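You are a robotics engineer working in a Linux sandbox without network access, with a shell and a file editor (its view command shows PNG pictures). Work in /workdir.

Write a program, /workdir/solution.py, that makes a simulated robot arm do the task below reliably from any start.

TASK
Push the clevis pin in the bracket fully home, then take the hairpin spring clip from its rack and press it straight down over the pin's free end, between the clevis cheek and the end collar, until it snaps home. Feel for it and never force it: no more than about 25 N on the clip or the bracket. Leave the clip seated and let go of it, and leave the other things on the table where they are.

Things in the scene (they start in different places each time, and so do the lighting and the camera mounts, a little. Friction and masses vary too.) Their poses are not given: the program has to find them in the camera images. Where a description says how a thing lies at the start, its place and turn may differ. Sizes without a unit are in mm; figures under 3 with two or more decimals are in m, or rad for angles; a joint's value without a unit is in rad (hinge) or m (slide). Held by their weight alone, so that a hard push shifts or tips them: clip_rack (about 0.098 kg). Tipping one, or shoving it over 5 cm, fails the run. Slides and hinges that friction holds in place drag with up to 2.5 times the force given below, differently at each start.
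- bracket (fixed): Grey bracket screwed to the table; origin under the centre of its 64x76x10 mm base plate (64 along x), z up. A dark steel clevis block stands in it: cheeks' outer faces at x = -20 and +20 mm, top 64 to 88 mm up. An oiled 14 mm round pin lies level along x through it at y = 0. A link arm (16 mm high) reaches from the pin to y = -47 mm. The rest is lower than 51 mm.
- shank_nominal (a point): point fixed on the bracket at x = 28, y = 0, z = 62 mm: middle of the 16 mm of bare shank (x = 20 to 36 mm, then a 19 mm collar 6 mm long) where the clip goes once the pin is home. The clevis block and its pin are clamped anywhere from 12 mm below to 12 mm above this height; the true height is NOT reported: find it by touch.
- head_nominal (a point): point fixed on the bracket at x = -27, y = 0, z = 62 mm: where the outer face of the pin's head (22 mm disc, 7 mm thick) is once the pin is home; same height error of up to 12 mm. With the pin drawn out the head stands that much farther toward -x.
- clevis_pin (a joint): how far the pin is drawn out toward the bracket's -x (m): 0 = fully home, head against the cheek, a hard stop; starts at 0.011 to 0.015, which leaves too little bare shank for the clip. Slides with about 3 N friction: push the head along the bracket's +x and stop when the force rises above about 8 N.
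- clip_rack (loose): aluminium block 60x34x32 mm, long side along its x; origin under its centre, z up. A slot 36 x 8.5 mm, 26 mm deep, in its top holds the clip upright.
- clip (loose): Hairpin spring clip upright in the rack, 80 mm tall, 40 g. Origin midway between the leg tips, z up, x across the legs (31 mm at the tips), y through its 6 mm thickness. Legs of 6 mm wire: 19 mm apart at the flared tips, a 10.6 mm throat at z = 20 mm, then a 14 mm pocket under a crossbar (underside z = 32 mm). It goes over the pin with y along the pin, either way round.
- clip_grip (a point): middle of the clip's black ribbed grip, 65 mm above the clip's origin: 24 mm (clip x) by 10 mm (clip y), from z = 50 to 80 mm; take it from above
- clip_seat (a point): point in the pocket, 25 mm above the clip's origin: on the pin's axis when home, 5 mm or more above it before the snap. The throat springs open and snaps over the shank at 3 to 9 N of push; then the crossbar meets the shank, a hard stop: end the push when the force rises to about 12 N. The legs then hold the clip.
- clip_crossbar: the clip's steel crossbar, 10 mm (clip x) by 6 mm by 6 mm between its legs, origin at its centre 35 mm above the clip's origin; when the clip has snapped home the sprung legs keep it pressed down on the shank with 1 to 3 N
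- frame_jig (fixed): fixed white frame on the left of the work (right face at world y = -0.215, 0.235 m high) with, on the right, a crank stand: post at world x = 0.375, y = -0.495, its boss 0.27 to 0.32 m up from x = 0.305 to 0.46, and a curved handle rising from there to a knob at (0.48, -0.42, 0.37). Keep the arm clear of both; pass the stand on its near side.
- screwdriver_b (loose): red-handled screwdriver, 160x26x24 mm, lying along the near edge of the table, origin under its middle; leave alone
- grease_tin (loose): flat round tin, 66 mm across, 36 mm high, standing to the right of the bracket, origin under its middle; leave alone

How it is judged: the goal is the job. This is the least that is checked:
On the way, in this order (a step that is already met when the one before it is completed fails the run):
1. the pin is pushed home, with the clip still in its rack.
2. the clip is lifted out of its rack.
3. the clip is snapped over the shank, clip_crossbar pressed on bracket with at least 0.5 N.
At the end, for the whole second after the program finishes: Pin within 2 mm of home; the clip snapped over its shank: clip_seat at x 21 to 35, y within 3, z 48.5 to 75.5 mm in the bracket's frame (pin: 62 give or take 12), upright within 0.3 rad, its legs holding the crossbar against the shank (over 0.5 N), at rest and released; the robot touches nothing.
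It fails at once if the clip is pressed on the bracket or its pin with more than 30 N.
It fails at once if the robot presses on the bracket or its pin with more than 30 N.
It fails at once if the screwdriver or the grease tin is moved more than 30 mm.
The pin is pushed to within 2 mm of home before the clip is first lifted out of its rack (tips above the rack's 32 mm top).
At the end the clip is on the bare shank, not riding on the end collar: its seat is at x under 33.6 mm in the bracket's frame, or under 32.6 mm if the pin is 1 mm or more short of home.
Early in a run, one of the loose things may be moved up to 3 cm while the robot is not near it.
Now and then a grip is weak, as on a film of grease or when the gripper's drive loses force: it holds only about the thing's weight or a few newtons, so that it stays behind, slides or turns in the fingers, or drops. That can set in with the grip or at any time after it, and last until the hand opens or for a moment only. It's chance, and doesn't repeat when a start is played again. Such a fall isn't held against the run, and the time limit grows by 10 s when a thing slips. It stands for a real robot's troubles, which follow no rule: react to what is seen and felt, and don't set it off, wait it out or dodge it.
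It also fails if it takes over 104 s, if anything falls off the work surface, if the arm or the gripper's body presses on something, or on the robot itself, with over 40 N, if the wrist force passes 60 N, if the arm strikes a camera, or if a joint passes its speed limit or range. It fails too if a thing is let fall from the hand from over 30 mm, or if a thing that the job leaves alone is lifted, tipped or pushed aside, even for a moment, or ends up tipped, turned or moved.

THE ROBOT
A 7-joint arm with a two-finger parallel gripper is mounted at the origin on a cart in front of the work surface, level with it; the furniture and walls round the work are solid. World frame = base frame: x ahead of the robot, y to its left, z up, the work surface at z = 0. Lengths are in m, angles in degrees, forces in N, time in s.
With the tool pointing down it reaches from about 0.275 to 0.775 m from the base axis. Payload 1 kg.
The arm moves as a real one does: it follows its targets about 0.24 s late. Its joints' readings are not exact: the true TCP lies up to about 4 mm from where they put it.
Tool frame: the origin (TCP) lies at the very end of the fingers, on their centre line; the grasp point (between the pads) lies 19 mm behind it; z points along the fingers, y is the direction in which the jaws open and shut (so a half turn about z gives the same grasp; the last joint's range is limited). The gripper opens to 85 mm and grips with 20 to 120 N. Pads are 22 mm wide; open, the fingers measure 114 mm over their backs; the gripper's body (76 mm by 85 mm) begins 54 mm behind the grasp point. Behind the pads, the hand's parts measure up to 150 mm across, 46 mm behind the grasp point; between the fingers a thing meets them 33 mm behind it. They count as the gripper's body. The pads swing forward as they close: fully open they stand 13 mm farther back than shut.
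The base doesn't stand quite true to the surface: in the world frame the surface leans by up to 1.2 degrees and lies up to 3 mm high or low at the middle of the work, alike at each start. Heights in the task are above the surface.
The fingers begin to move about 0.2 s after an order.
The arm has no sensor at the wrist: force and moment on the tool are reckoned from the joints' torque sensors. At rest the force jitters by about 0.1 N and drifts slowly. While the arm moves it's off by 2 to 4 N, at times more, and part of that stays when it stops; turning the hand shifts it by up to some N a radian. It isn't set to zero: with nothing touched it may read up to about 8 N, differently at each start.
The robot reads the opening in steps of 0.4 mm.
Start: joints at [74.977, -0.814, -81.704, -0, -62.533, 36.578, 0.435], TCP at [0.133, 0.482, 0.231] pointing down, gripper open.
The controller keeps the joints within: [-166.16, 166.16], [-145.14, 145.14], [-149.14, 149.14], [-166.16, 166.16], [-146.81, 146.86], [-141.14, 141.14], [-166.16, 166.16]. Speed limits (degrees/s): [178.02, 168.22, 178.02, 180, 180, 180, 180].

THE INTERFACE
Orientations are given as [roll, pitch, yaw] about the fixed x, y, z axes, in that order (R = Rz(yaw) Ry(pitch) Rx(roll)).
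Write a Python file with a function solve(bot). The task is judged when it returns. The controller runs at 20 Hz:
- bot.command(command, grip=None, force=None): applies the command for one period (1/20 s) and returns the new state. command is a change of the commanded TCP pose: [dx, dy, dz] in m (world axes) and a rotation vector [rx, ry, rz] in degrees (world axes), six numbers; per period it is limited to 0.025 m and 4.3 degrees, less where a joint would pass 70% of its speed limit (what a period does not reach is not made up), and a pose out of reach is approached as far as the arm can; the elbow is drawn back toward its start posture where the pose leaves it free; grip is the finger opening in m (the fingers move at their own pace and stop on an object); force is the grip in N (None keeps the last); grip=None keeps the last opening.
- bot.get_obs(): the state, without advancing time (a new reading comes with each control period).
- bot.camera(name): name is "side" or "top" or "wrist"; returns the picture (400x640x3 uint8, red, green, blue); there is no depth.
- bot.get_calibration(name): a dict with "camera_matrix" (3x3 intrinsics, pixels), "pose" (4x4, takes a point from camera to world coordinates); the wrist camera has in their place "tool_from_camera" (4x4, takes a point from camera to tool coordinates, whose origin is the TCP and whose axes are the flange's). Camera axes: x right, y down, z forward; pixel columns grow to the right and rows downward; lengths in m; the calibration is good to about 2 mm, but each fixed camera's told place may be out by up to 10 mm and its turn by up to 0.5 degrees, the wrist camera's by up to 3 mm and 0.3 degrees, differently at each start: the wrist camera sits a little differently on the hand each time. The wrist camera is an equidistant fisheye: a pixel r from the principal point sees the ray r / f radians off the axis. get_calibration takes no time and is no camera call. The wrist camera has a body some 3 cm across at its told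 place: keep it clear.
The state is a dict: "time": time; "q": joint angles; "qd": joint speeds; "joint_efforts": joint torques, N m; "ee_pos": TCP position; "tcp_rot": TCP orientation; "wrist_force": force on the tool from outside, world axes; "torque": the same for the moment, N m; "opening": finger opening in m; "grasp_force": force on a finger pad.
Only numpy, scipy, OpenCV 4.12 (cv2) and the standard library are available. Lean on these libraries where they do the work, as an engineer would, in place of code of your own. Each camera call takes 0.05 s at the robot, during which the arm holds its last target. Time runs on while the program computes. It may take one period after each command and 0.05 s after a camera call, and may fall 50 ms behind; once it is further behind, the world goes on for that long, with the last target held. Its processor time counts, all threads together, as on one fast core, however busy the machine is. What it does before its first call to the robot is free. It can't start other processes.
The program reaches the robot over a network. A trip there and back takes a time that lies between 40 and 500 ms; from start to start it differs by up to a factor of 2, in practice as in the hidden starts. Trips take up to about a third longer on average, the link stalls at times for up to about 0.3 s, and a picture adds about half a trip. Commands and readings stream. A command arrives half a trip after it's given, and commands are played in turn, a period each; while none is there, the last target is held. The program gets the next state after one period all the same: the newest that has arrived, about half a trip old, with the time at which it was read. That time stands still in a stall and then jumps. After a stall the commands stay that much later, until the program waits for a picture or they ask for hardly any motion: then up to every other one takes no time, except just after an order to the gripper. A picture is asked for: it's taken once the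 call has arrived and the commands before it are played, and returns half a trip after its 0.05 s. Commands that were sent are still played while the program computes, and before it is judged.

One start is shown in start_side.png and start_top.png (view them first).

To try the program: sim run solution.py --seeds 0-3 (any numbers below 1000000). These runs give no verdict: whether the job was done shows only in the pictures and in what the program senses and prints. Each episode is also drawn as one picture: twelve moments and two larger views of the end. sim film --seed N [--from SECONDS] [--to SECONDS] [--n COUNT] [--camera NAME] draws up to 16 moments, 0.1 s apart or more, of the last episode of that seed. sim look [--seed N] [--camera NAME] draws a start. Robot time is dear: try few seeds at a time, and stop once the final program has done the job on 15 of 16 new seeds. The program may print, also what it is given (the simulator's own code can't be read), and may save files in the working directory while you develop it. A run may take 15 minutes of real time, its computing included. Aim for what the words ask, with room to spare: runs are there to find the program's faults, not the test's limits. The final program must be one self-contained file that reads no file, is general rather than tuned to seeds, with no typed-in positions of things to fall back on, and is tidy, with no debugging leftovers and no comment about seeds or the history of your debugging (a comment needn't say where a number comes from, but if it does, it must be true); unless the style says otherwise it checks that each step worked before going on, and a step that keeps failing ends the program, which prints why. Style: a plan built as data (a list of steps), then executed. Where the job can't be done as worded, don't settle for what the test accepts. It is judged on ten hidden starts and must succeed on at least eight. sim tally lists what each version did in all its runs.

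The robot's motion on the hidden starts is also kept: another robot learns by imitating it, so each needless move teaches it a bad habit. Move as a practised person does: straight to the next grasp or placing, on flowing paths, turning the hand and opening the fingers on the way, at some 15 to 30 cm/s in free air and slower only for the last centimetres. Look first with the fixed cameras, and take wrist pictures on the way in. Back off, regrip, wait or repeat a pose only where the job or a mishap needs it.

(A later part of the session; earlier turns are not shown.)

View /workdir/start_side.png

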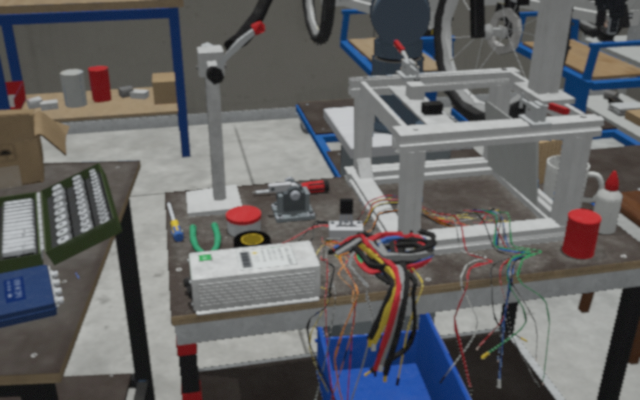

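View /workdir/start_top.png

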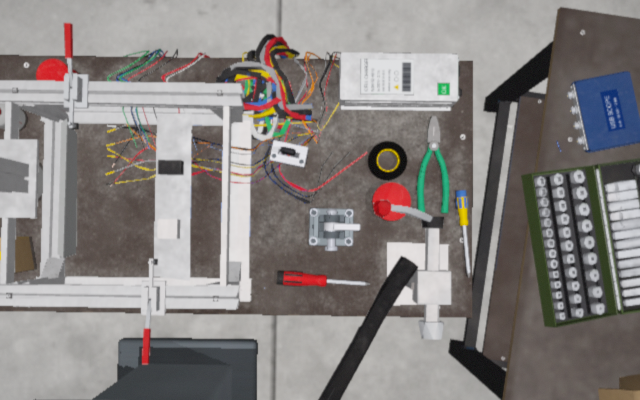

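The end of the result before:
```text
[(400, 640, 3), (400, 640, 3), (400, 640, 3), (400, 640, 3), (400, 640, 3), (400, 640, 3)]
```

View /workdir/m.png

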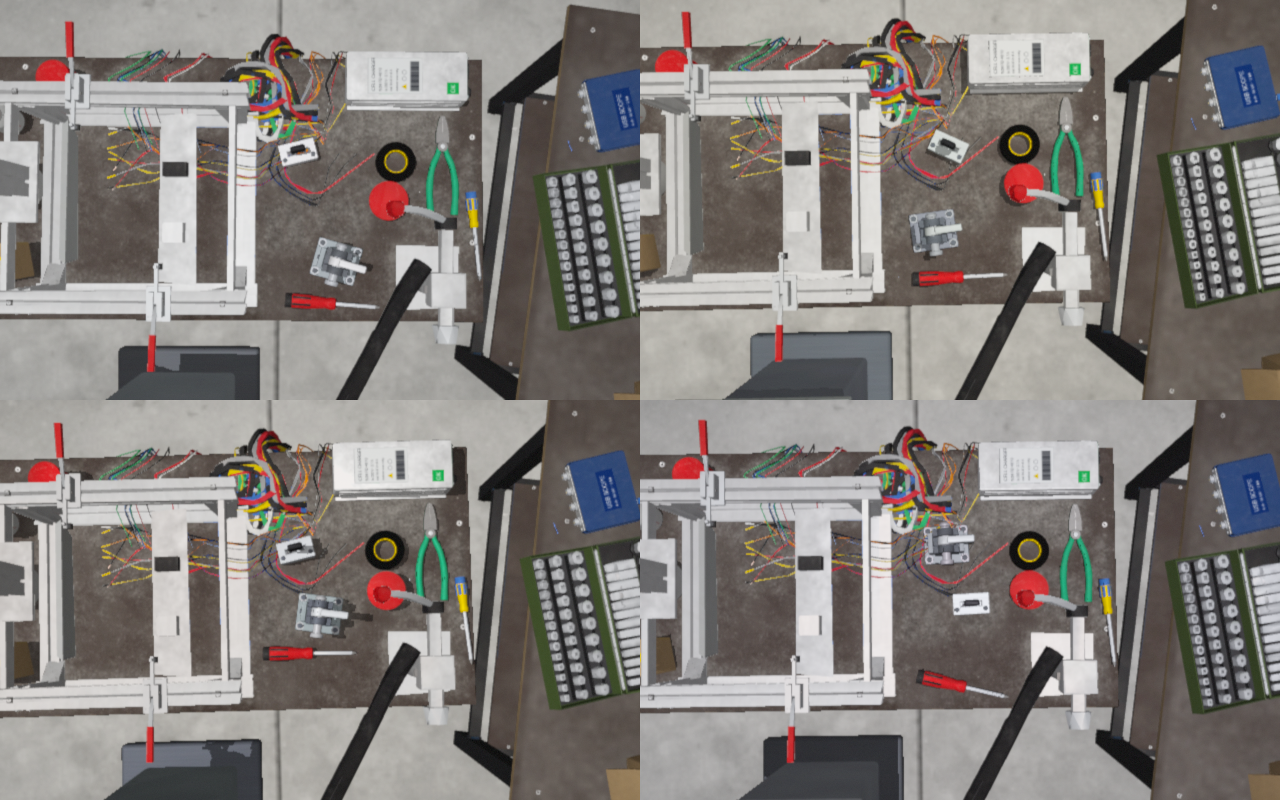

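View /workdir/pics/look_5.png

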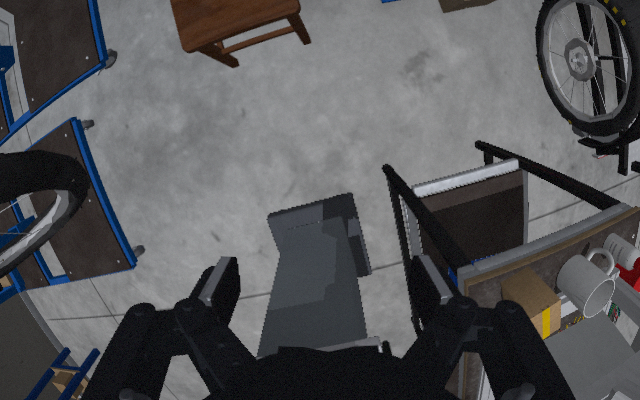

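```bash
cd /workdir; mkdir -p d; cat > probe.py <<'E'
import numpy as np, pickle, os, time
def solve(bot):
    np.set_printoptions(precision=4,suppress=True)
    o=bot.get_obs(); print(o)
    c={n:bot.get_calibration(n) for n in('top','side','wrist')}
    print(c)
    im={}
    for n in c:
        im[n]=bot.camera(n); print(bot.get_obs()['time'])
    pickle.dump((o,c,im),open(f'd/start_{time.time_ns()}.pkl','wb'))
E
sim run probe.py --seeds 0; ls d pics
for s in $(seq 4 19); do sim look --seed $s --camera top; done >/dev/null
python3 -c "
import cv2,numpy as np
ims=[cv2.resize(cv2.imread(f'pics/look_{i}.png')[90:330,200:480],None,fx=1.4,fy=1.4) for i in range(7,23)]
cv2.imwrite('m.png',np.vstack([np.hstack(ims[i:i+4]) for i in (0,4,8,12)]))"
```

View /workdir/m.png

```text
seed 0: ran (2.75 s)
  peaks (forces smoothed over 0.04 s; joint_speed as a share of its limit): {'wrist_N': 0.07, 'joint_speed': 0.0}
  printed:
    {'time': 0.0, 'q': array([ 74.9764,  -0.7874, -81.7467,   0.0033, -62.5378,  36.576 ,
             0.4364]), 'qd': array([-0.1423, -0.0596, -0.1047, -0.006 ,  0.0376,  0.191 ,  0.0249]), 'joint_efforts': array([  1.3768, -38.3588,  37.6942,  -0.104 ,   0.9044,   0.9944,
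            -0.1683]), 'ee_pos': array([0.1332, 0.4816, 0.2307]), 'tcp_rot': array([-179.9973,    0.0731,   74.5405]), 'wrist_force': array([ 2.5732,  2.7097, -4.3961]), 'torque': array([ 0.3486, -0.6214, -0.1802]), 'grasp_force': 0.0, 'opening': 0.085442}
    {'top': {'camera_matrix': array([[813.8524,   0.    , 315.6502],
           [  0.    , 813.8524, 201.0504],
           [  0.    ,   0.    ,   1.    ]]), 'pose': array([[-0.0001, -0.9979,  0.064 ,  0.4241],
           [-0.9999,  0.0009,  0.0128, -0.3378],
           [-0.0128, -0.064 , -0.9979,  1.3873],
           [ 0.    ,  0.    ,  0.    ,  1.    ]])}, 'side': {'camera_matrix': array([[697.7768,   0.    , 310.1342],
           [  0.    , 697.7768, 196.4106],
           [  0.    ,   0.    ,   1.    ]]), 'pose': array([[ 0.2062,  0.4018, -0.8922,  1.6518],
           [ 0.9785, -0.0825,  0.189 , -0.5996],
           [ 0.0023, -0.912 , -0.4102,  0.6177],
           [ 0.    ,  0.    ,  0.    ,  1.    ]])}, 'wrist': {'camera_matrix': array([[309.7069,   0.    , 319.8571],
           [  0.    , 309.7069, 195.4885],
           [  0.    ,   0.    ,   1.    ]]), 'tool_from_camera': array([[-0.0016, -0.9497, -0.3132,  0.0795],
           [ 1.    , -0.0014, -0.0007, -0.001 ],
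           [ 0.0002, -0.3132,  0.9497, -0.1425],
           [ 0.    ,  0.    ,  0.    ,  1.    ]])}}
    0.325
    0.8417
    1.2833
1 run
d:
start_1799215520968094850.pkl

pics:
look_1.png
look_2.png
look_3.png
look_4.png
look_5.png
look_6.png
```

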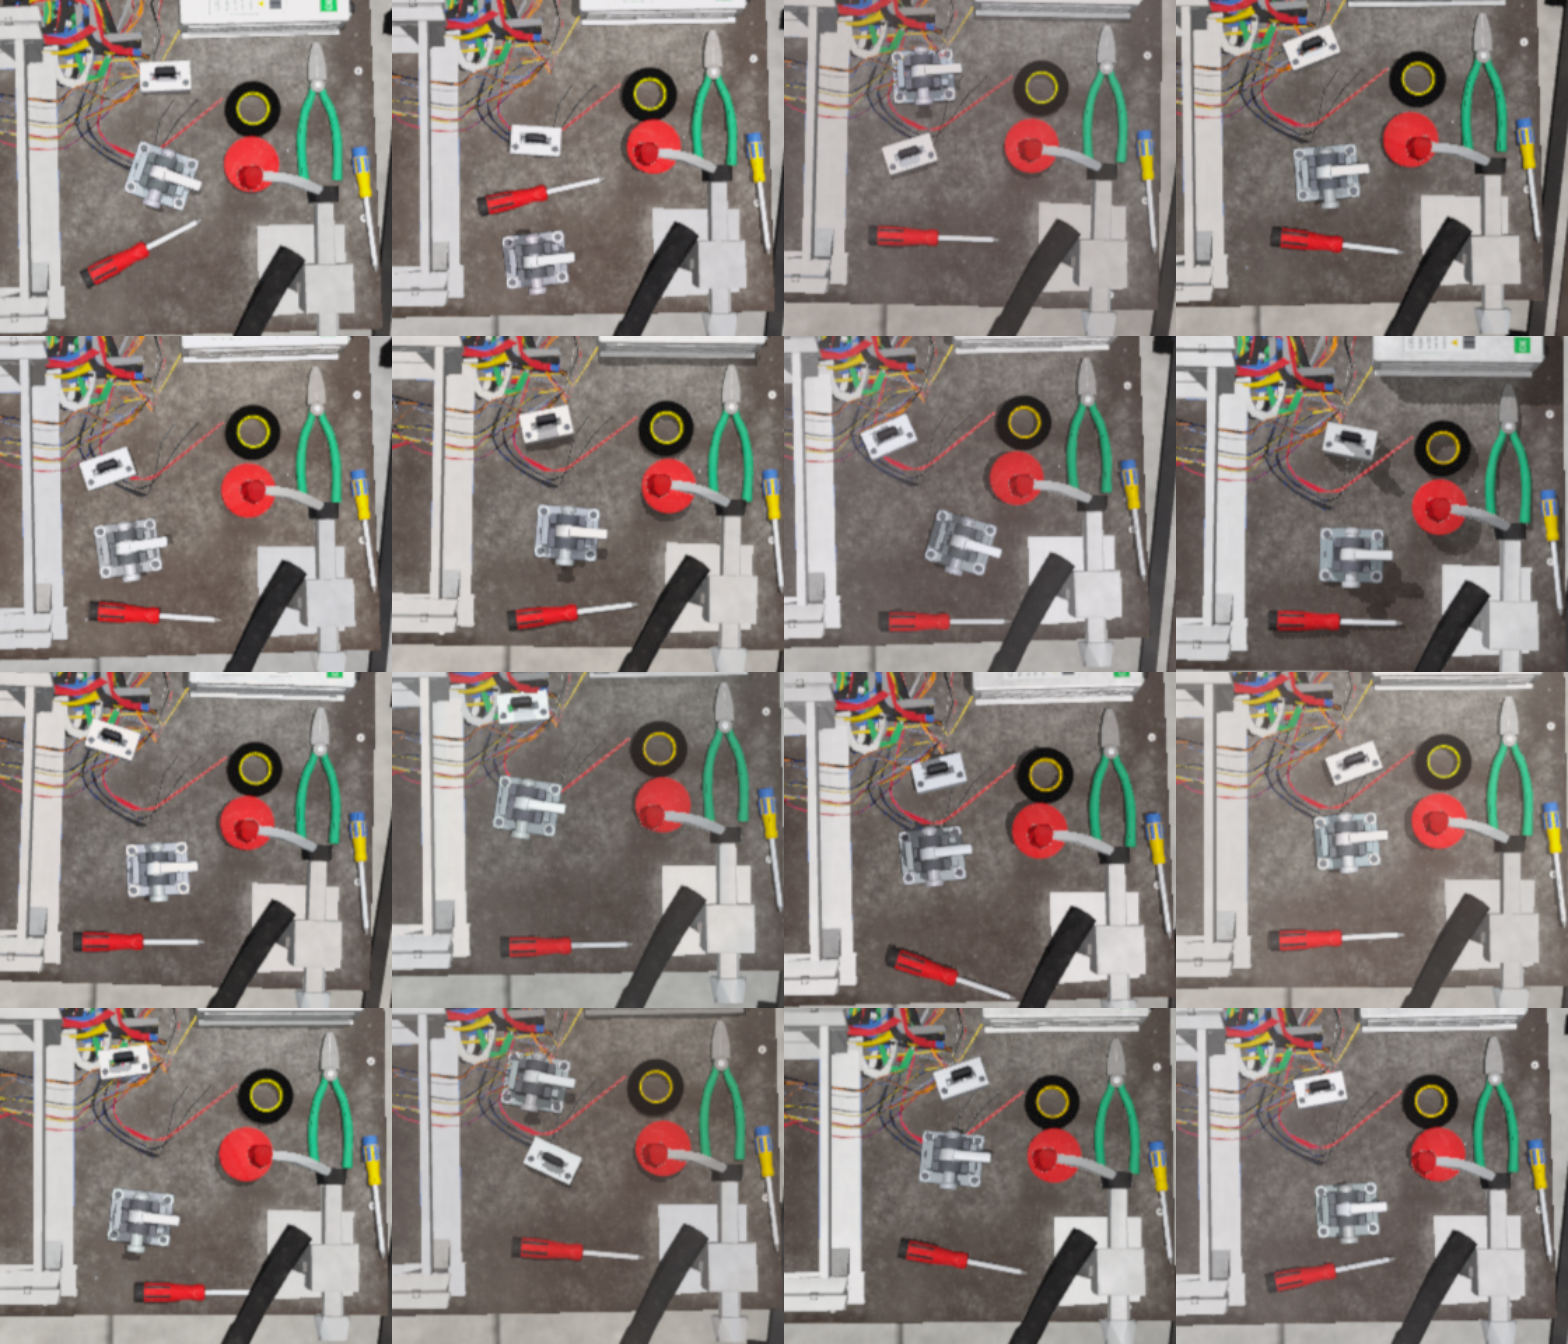

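```bash
cd /workdir; cat > t.py <<'E'
import pickle,glob,cv2,numpy as np
o,c,im=pickle.load(open(sorted(glob.glob('d/start*'))[0],'rb'))
cv2.imwrite('a.png',cv2.resize(im['side'][:280,150:640,::-1],None,fx=3,fy=3,interpolation=cv2.INTER_CUBIC))
cv2.imwrite('b.png',cv2.resize(im['top'][:,:500,::-1],None,fx=3,fy=3,interpolation=cv2.INTER_CUBIC))
E
python3 t.py
```

View /workdir/a.png

View /workdir/b.png

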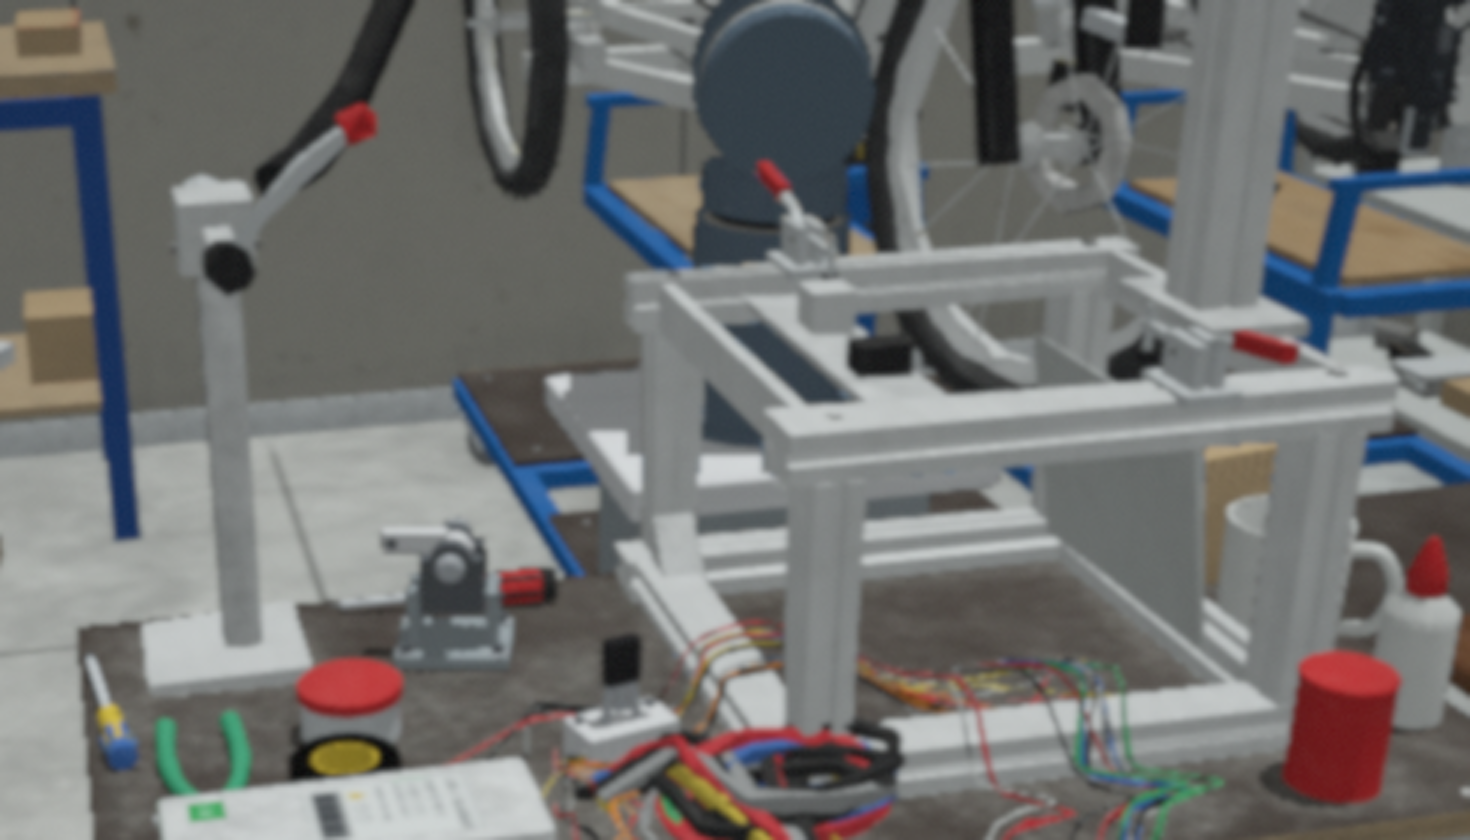

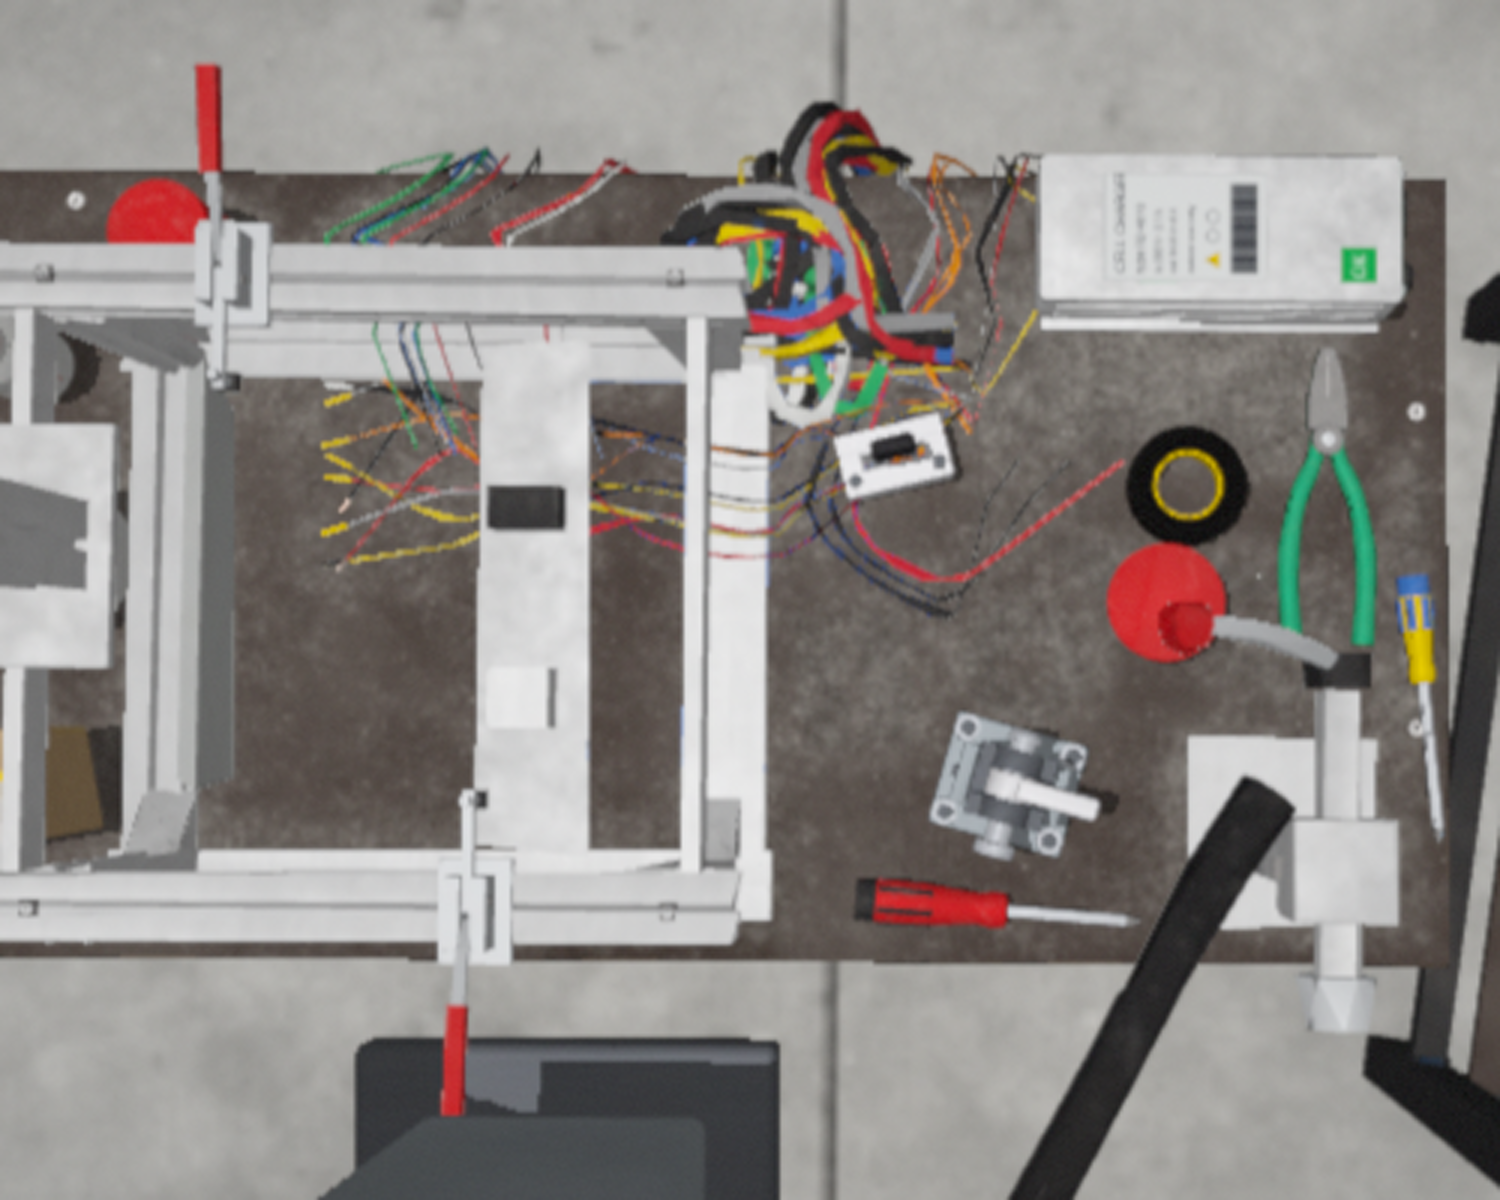

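```bash
cd /workdir; cat > t.py <<'E'
import pickle,glob,cv2,numpy as np
np.set_printoptions(precision=3,suppress=True)
o,c,im=pickle.load(open(sorted(glob.glob('d/start*'))[0],'rb'))
def ray(n,p):
    T=c[n]['pose'];d=T[:3,:3]@np.linalg.solve(c[n]['camera_matrix'],[*p,1]);return T[:3,3],d/np.linalg.norm(d)
def tri(s,t):
    R=[ray('side',(s[0]/3+150,s[1]/3)),ray('top',(t[0]/3,t[1]/3))]
    A=sum(np.eye(3)-np.outer(d,d) for o,d in R);b=sum((np.eye(3)-np.outer(d,d))@o for o,d in R)
    p=np.linalg.solve(A,b);return p,np.linalg.norm(np.cross(p-R[0][0],R[0][1])).round(3)
for n,s,t in [('clamp tip',(765,165),(452,1115)),('knob',(357,122),(1186,626)),('black end',(265,180),(1268,790)),('black mid',(350,80),(1130,1020)),('black top',(398,0),(1050,1195)),('col base',(1200,310),(80,545)),('corner',(640,275),(738,940)),('corner far',(775,415),(742,250)),('clip',(622,637),(892,445)),('far clamp',(1295,352),(208,66))]:
    print(n,*tri(s,t))
E
python3 t.py
```

```text
clamp tip [ 0.266 -0.103  0.288] 0.0
knob [ 0.48  -0.424  0.374] 0.0
black end [ 0.411 -0.466  0.327] 0.003
black mid [ 0.316 -0.401  0.367] 0.001
black top [ 0.252 -0.363  0.406] 0.003
col base [0.526 0.088 0.247] 0.003
corner [ 0.341 -0.219  0.236] 0.006
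corner far [ 0.663 -0.229  0.25 ] 0.003
clip [ 0.592 -0.291  0.092] 0.001
far clamp [0.741 0.015 0.293] 0.001
```

```bash
cd /workdir; cat > ex1.py <<'E'
import numpy as np, pickle
from scipy.spatial.transform import Rotation as Rot
from scipy.interpolate import CubicSpline
def solve(bot):
    np.set_printoptions(precision=4,suppress=True)
    c={n:bot.get_calibration(n) for n in('top','side','wrist')}
    o=bot.get_obs(); log=[]; pics=[]
    cur=np.array([*o['ee_pos'],o['tcp_rot'][2]])
    def step(p,grip=None):
        nonlocal cur
        d=p-cur; o=bot.command([*d[:3],0,0,d[3]],grip=grip); cur=p.copy(); log.append((cur,o)); return o
    def go(pts,v=0.2,grip=None):
        P=np.array([cur]+pts,float); s=np.r_[0,np.cumsum(np.linalg.norm(np.diff(P,axis=0)*[1,1,1,.003],axis=1))]
        f=CubicSpline(s,P,bc_type='natural'); n=int((s[-1]/v*1.3+.4)*20)
        for u in np.arange(1,n+1)/n: step(f(s[-1]*(3*u*u-2*u**3)),grip)
    def hold(n,grip=None):
        for _ in range(n): step(cur,grip)
    def pic(names=('wrist',)):
        hold(14)
        for n in names: pics.append((n,bot.camera(n),bot.get_obs()))
        o=bot.get_obs(); print(o['time'],cur,o['ee_pos'],o['tcp_rot'],o['q'],o['wrist_force'])
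    pics.append(('top',bot.camera('top'),o))
    go([[.25,.28,.32,30],[.345,0,.345,-35],[.385,-.2,.33,-80],[.40,-.29,.25,-90]],grip=0.0)
    pic(('wrist','side','top'))
    go([[.38,-.31,.17,-100]]); pic(('wrist','side'))
    go([[.335,-.325,.12,-106]]); pic(('wrist','side'))
    go([[.415,-.345,.135,-106]],grip=.04); pic(('wrist','side'))
    go([[.46,-.31,.135,-90]],grip=.04); pic()
    go([[.52,-.30,.135,-90]],grip=.04); pic()
    go([[.585,-.295,.12,-78]],grip=.04); pic(('wrist','side'))
    pickle.dump((c,log,pics),open('d/ex1.pkl','wb'))
E
sim run ex1.py --seeds 0; python3 -c "
import pickle,cv2,numpy as np
c,log,p=pickle.load(open('d/ex1.pkl','rb'))
w=[i[1][:,:,::-1] for i in p if i[0]=='wrist'];s=[i[1][:,:,::-1] for i in p if i[0]!='wrist']
w.append(w[-1]*0)
cv2.imwrite('a.png',np.vstack([np.hstack(w[i:i+2]) for i in (0,2,4,6)]))
cv2.imwrite('b.png',np.vstack([np.hstack(s[i:i+2]) for i in (1,3,5)]))"
```

View /workdir/a.png

View /workdir/b.png

```text
seed 0: stopped at 4.23 s: the arm or the gripper's body pressed on something with over 40 N (gripper body on frame_jig_c8) (4.23 s)
  peaks (forces smoothed over 0.04 s; joint_speed as a share of its limit): {'wrist_N': 47.02, 'joint_speed': 0.18}
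seed 0 drawn, picture: /workdir/pics/film_2_0.png
1 run
Traceback (most recent call last):
  File "<string>", line 3, in <module>
    c,log,p=pickle.load(open('d/ex1.pkl','rb'))
                        ~~~~^^^^^^^^^^^^^^^^^^
FileNotFoundError: [Errno 2] No such file or directory: 'd/ex1.pkl'
```

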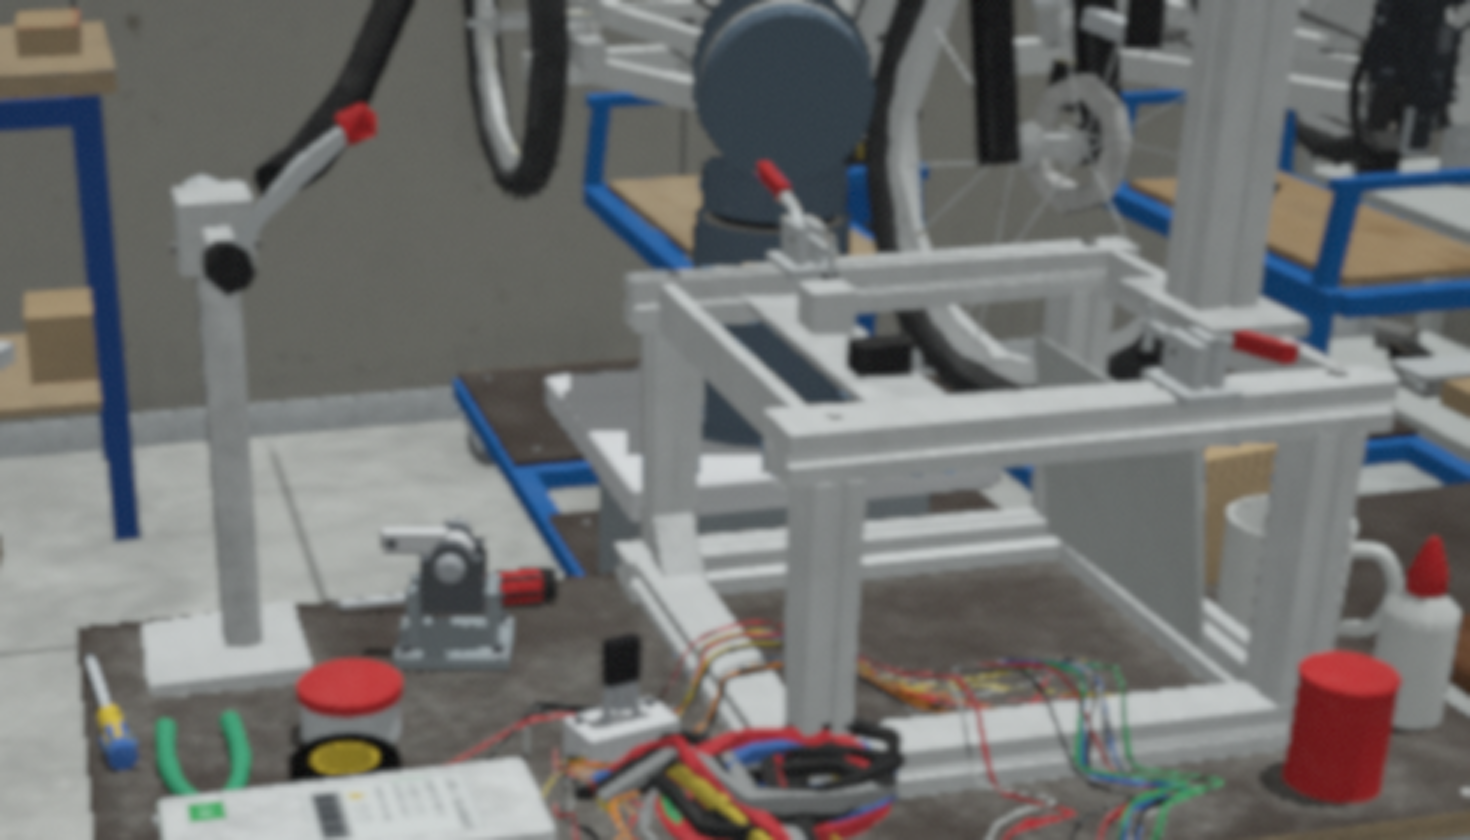

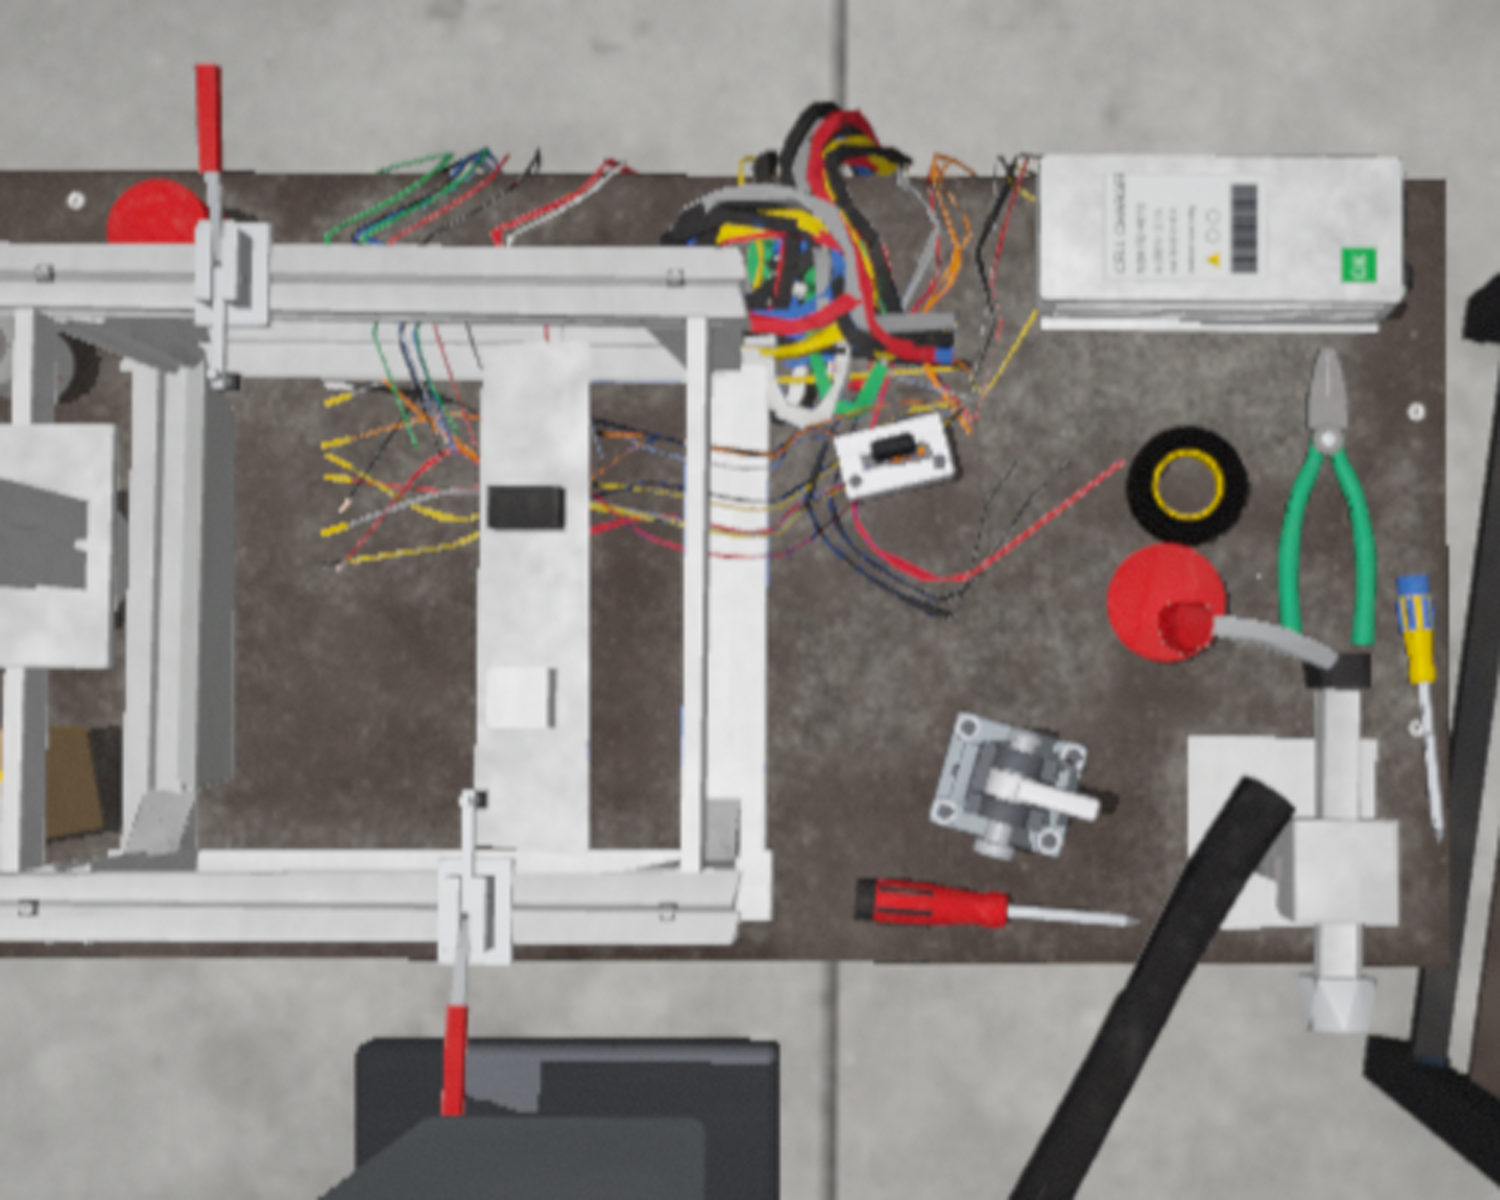

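View /workdir/pics/film_2_0.png

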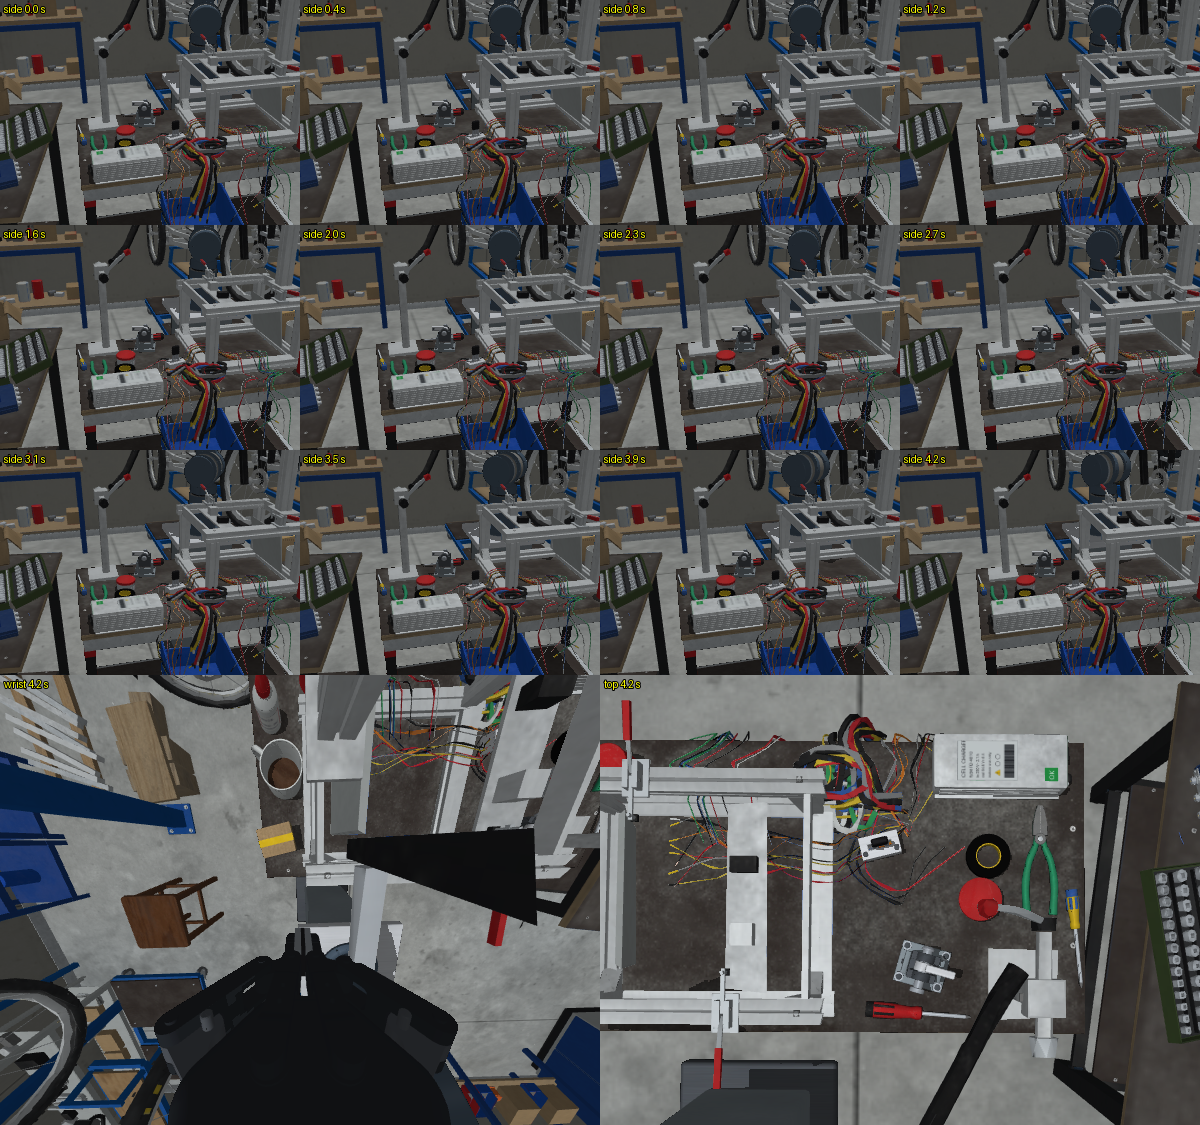

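```bash
cd /workdir; sim film --seed 0 --from 1.5 --to 4.2 --n 9 --camera wrist
```

```text
picture: /workdir/pics/part_0_0.png
```

View /workdir/pics/part_0_0.png

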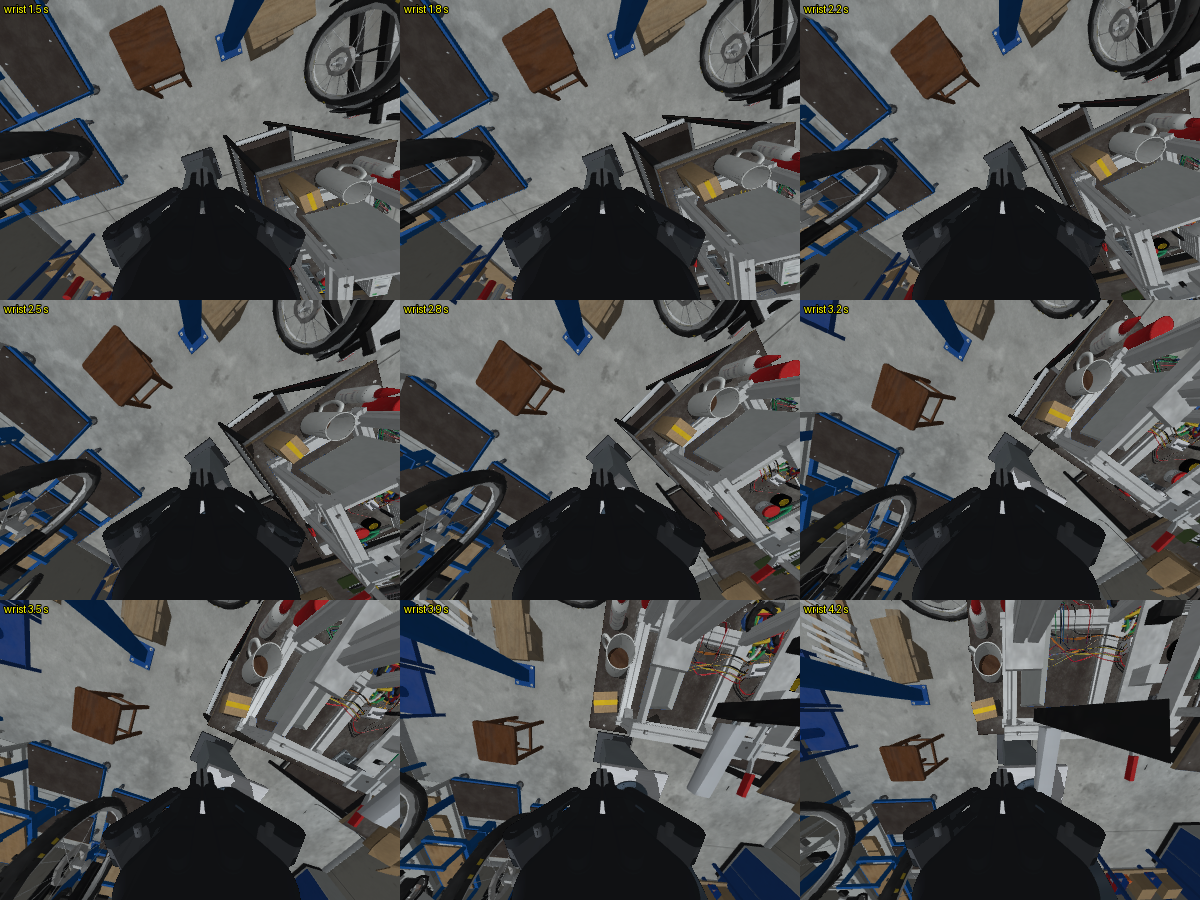

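```bash
cd /workdir; cat > exlib.py <<'E'
import numpy as np, pickle
from scipy.spatial.transform import Rotation as Rot
from scipy.interpolate import CubicSpline
np.set_printoptions(precision=4,suppress=True,linewidth=200)
class X:
    def __init__(s,bot,name):
        s.bot=bot;s.name=name
        s.c={n:bot.get_calibration(n) for n in('top','side','wrist')}
        o=bot.get_obs(); s.log=[]; s.pics=[]
        s.cur=np.array([*o['ee_pos'],o['tcp_rot'][2],0,0])
    def R(s,p): return Rot.from_rotvec([p[4],p[5],0],degrees=True)*Rot.from_euler('xyz',[180,0,p[3]],degrees=True)
    def step(s,p,grip=None,force=None):
        d=p-s.cur; o=s.bot.command([*d[:3],*(s.R(p)*s.R(s.cur).inv()).as_rotvec(degrees=True)],grip=grip,force=force); s.cur=p.copy(); s.log.append((s.cur,o)); return o
    def go(s,pts,v=0.2,grip=None):
        P=np.array([s.cur]+[list(p)+[0]*(6-len(p)) for p in pts],float); t=np.r_[0,np.cumsum(np.linalg.norm(np.diff(P,axis=0)*[1,1,1,.003,.005,.005],axis=1))]
        f=CubicSpline(t,P,bc_type='natural'); n=int((t[-1]/v*1.3+.4)*20)
        for u in np.arange(1,n+1)/n: s.step(f(t[-1]*(3*u*u-2*u**3)),grip)
    def hold(s,n,grip=None,force=None):
        for _ in range(n): s.step(s.cur,grip,force)
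    def pic(s,names=('wrist',)):
        s.hold(14)
        for n in names: s.pics.append((n,s.bot.camera(n),s.bot.get_obs()))
        o=s.bot.get_obs(); print(round(o['time'],2),s.cur,o['ee_pos'],o['tcp_rot'],o['q'].round(1),o['wrist_force'].round(1)); s.save()
    def save(s): pickle.dump((s.c,s.log,s.pics),open(f'd/{s.name}.pkl','wb'))
E
cat > mk.sh <<'E'
cat exlib.py $1 > _run.py; sim run _run.py --seeds $2
E
cat > show.py <<'E'
import pickle,cv2,numpy as np,sys
c,log,p=pickle.load(open(f'd/{sys.argv[1]}.pkl','rb'))
for f,w in (('a.png',[i[1][:,:,::-1] for i in p if i[0]=='wrist']),('b.png',[i[1][:,:,::-1] for i in p if i[0]!='wrist'])):
    if not w: continue
    if len(w)%2: w.append(w[-1]*0)
    cv2.imwrite(f,np.vstack([np.hstack(w[i:i+2]) for i in range(0,len(w),2)]))
E
cat > e.py <<'E'
def solve(bot):
    x=X(bot,'ex2')
    x.go([[.17,.42,.40,40,-15,-15]],grip=0);x.pic()
    x.go([[.22,.36,.48,-20,-35,-35]]);x.pic()
    x.go([[.18,.28,.50,-20,-25,-45]]);x.pic()
    x.go([[.22,.2,.40,0,0,-25]]);x.pic()
E
sh mk.sh e.py 0; python3 show.py ex2
```

View /workdir/a.png

```text
seed 0: ran (13.08 s)
  peaks (forces smoothed over 0.04 s; joint_speed as a share of its limit): {'wrist_N': 0.34, 'joint_speed': 0.18}
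  printed:
    2.98 [  0.17   0.42   0.4   40.   -15.   -15.  ] [0.17   0.4201 0.4005] [158.8313  -1.7619  40.3222] [ 84.9   4.8 -59.3 -20.6 -67.1  60.9  33.9] [ 4.   2.9 -7.7]
    6.27 [  0.22   0.36   0.48 -20.   -35.   -35.  ] [0.2199 0.3605 0.4797] [153.4254 -43.5896  -9.1834] [ 94.7  10.5 -58.6 -51.  -69.7  71.1  82.4] [ 4.7 -1.3 -3.4]
    8.62 [  0.18   0.28   0.5  -20.   -25.   -45.  ] [0.1802 0.2803 0.5005] [168.7772 -50.6033 -14.685 ] [110.2 -10.8 -77.8 -56.2 -80.7  61.4  93. ] [ 5.5 -0.1 -1.3]
    11.62 [  0.22   0.2    0.4    0.     0.   -25.  ] [0.22   0.2003 0.4004] [179.9595 -24.9998   0.031 ] [ 84.1 -44.8 -96.7 -29.6 -85.5  36.2  66.9] [ 3.7  0.2 -3.1]
seed 0 drawn, picture: /workdir/pics/film_3_0.png
1 run
```

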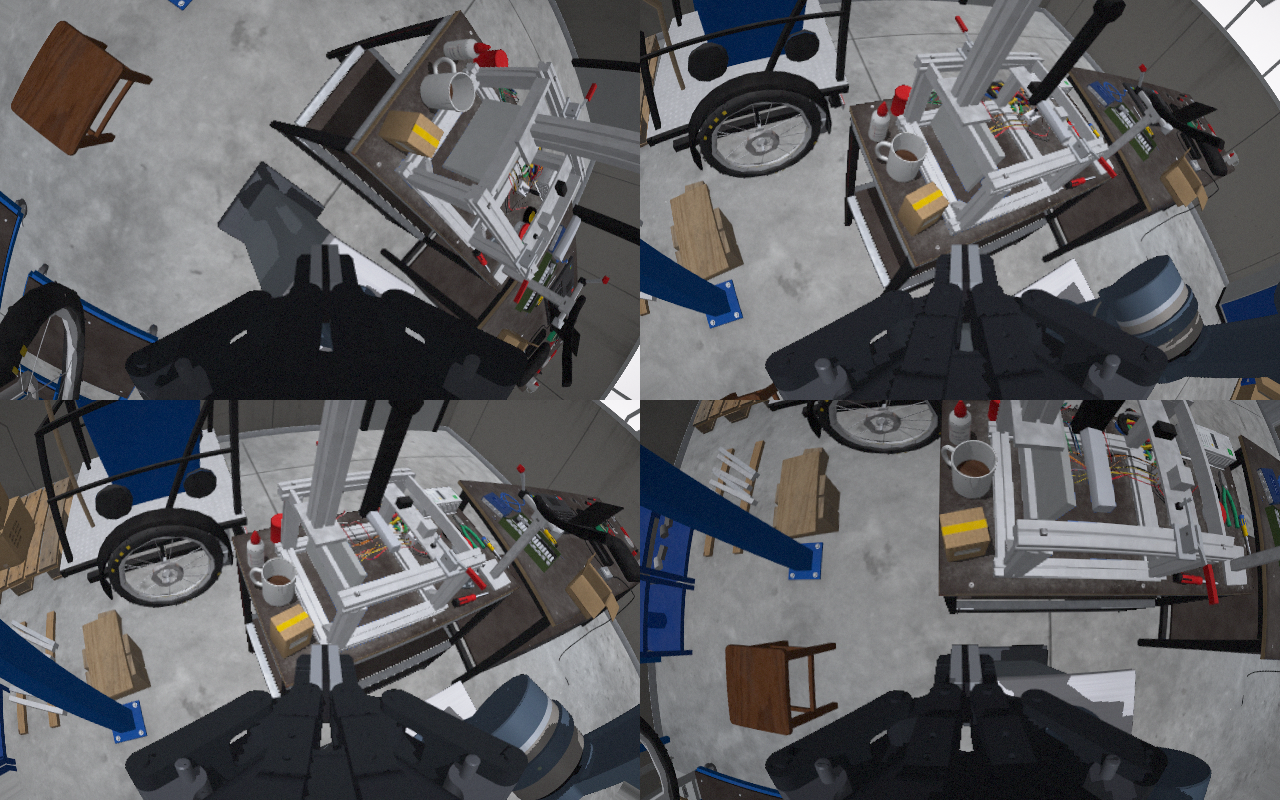

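```bash
cd /workdir; python3 -c "
import pickle,cv2,numpy as np
c,log,p=pickle.load(open('d/ex2.pkl','rb'))
w=[cv2.resize(i[1][y:y+200,x:x+260,::-1],None,fx=3,fy=3,interpolation=cv2.INTER_CUBIC) for i,(x,y) in zip(p,[(380,150),(300,0),(300,0),(380,0)])]
cv2.imwrite('a.png',np.vstack([np.hstack(w[i:i+2]) for i in (0,2)]))"
```

View /workdir/a.png

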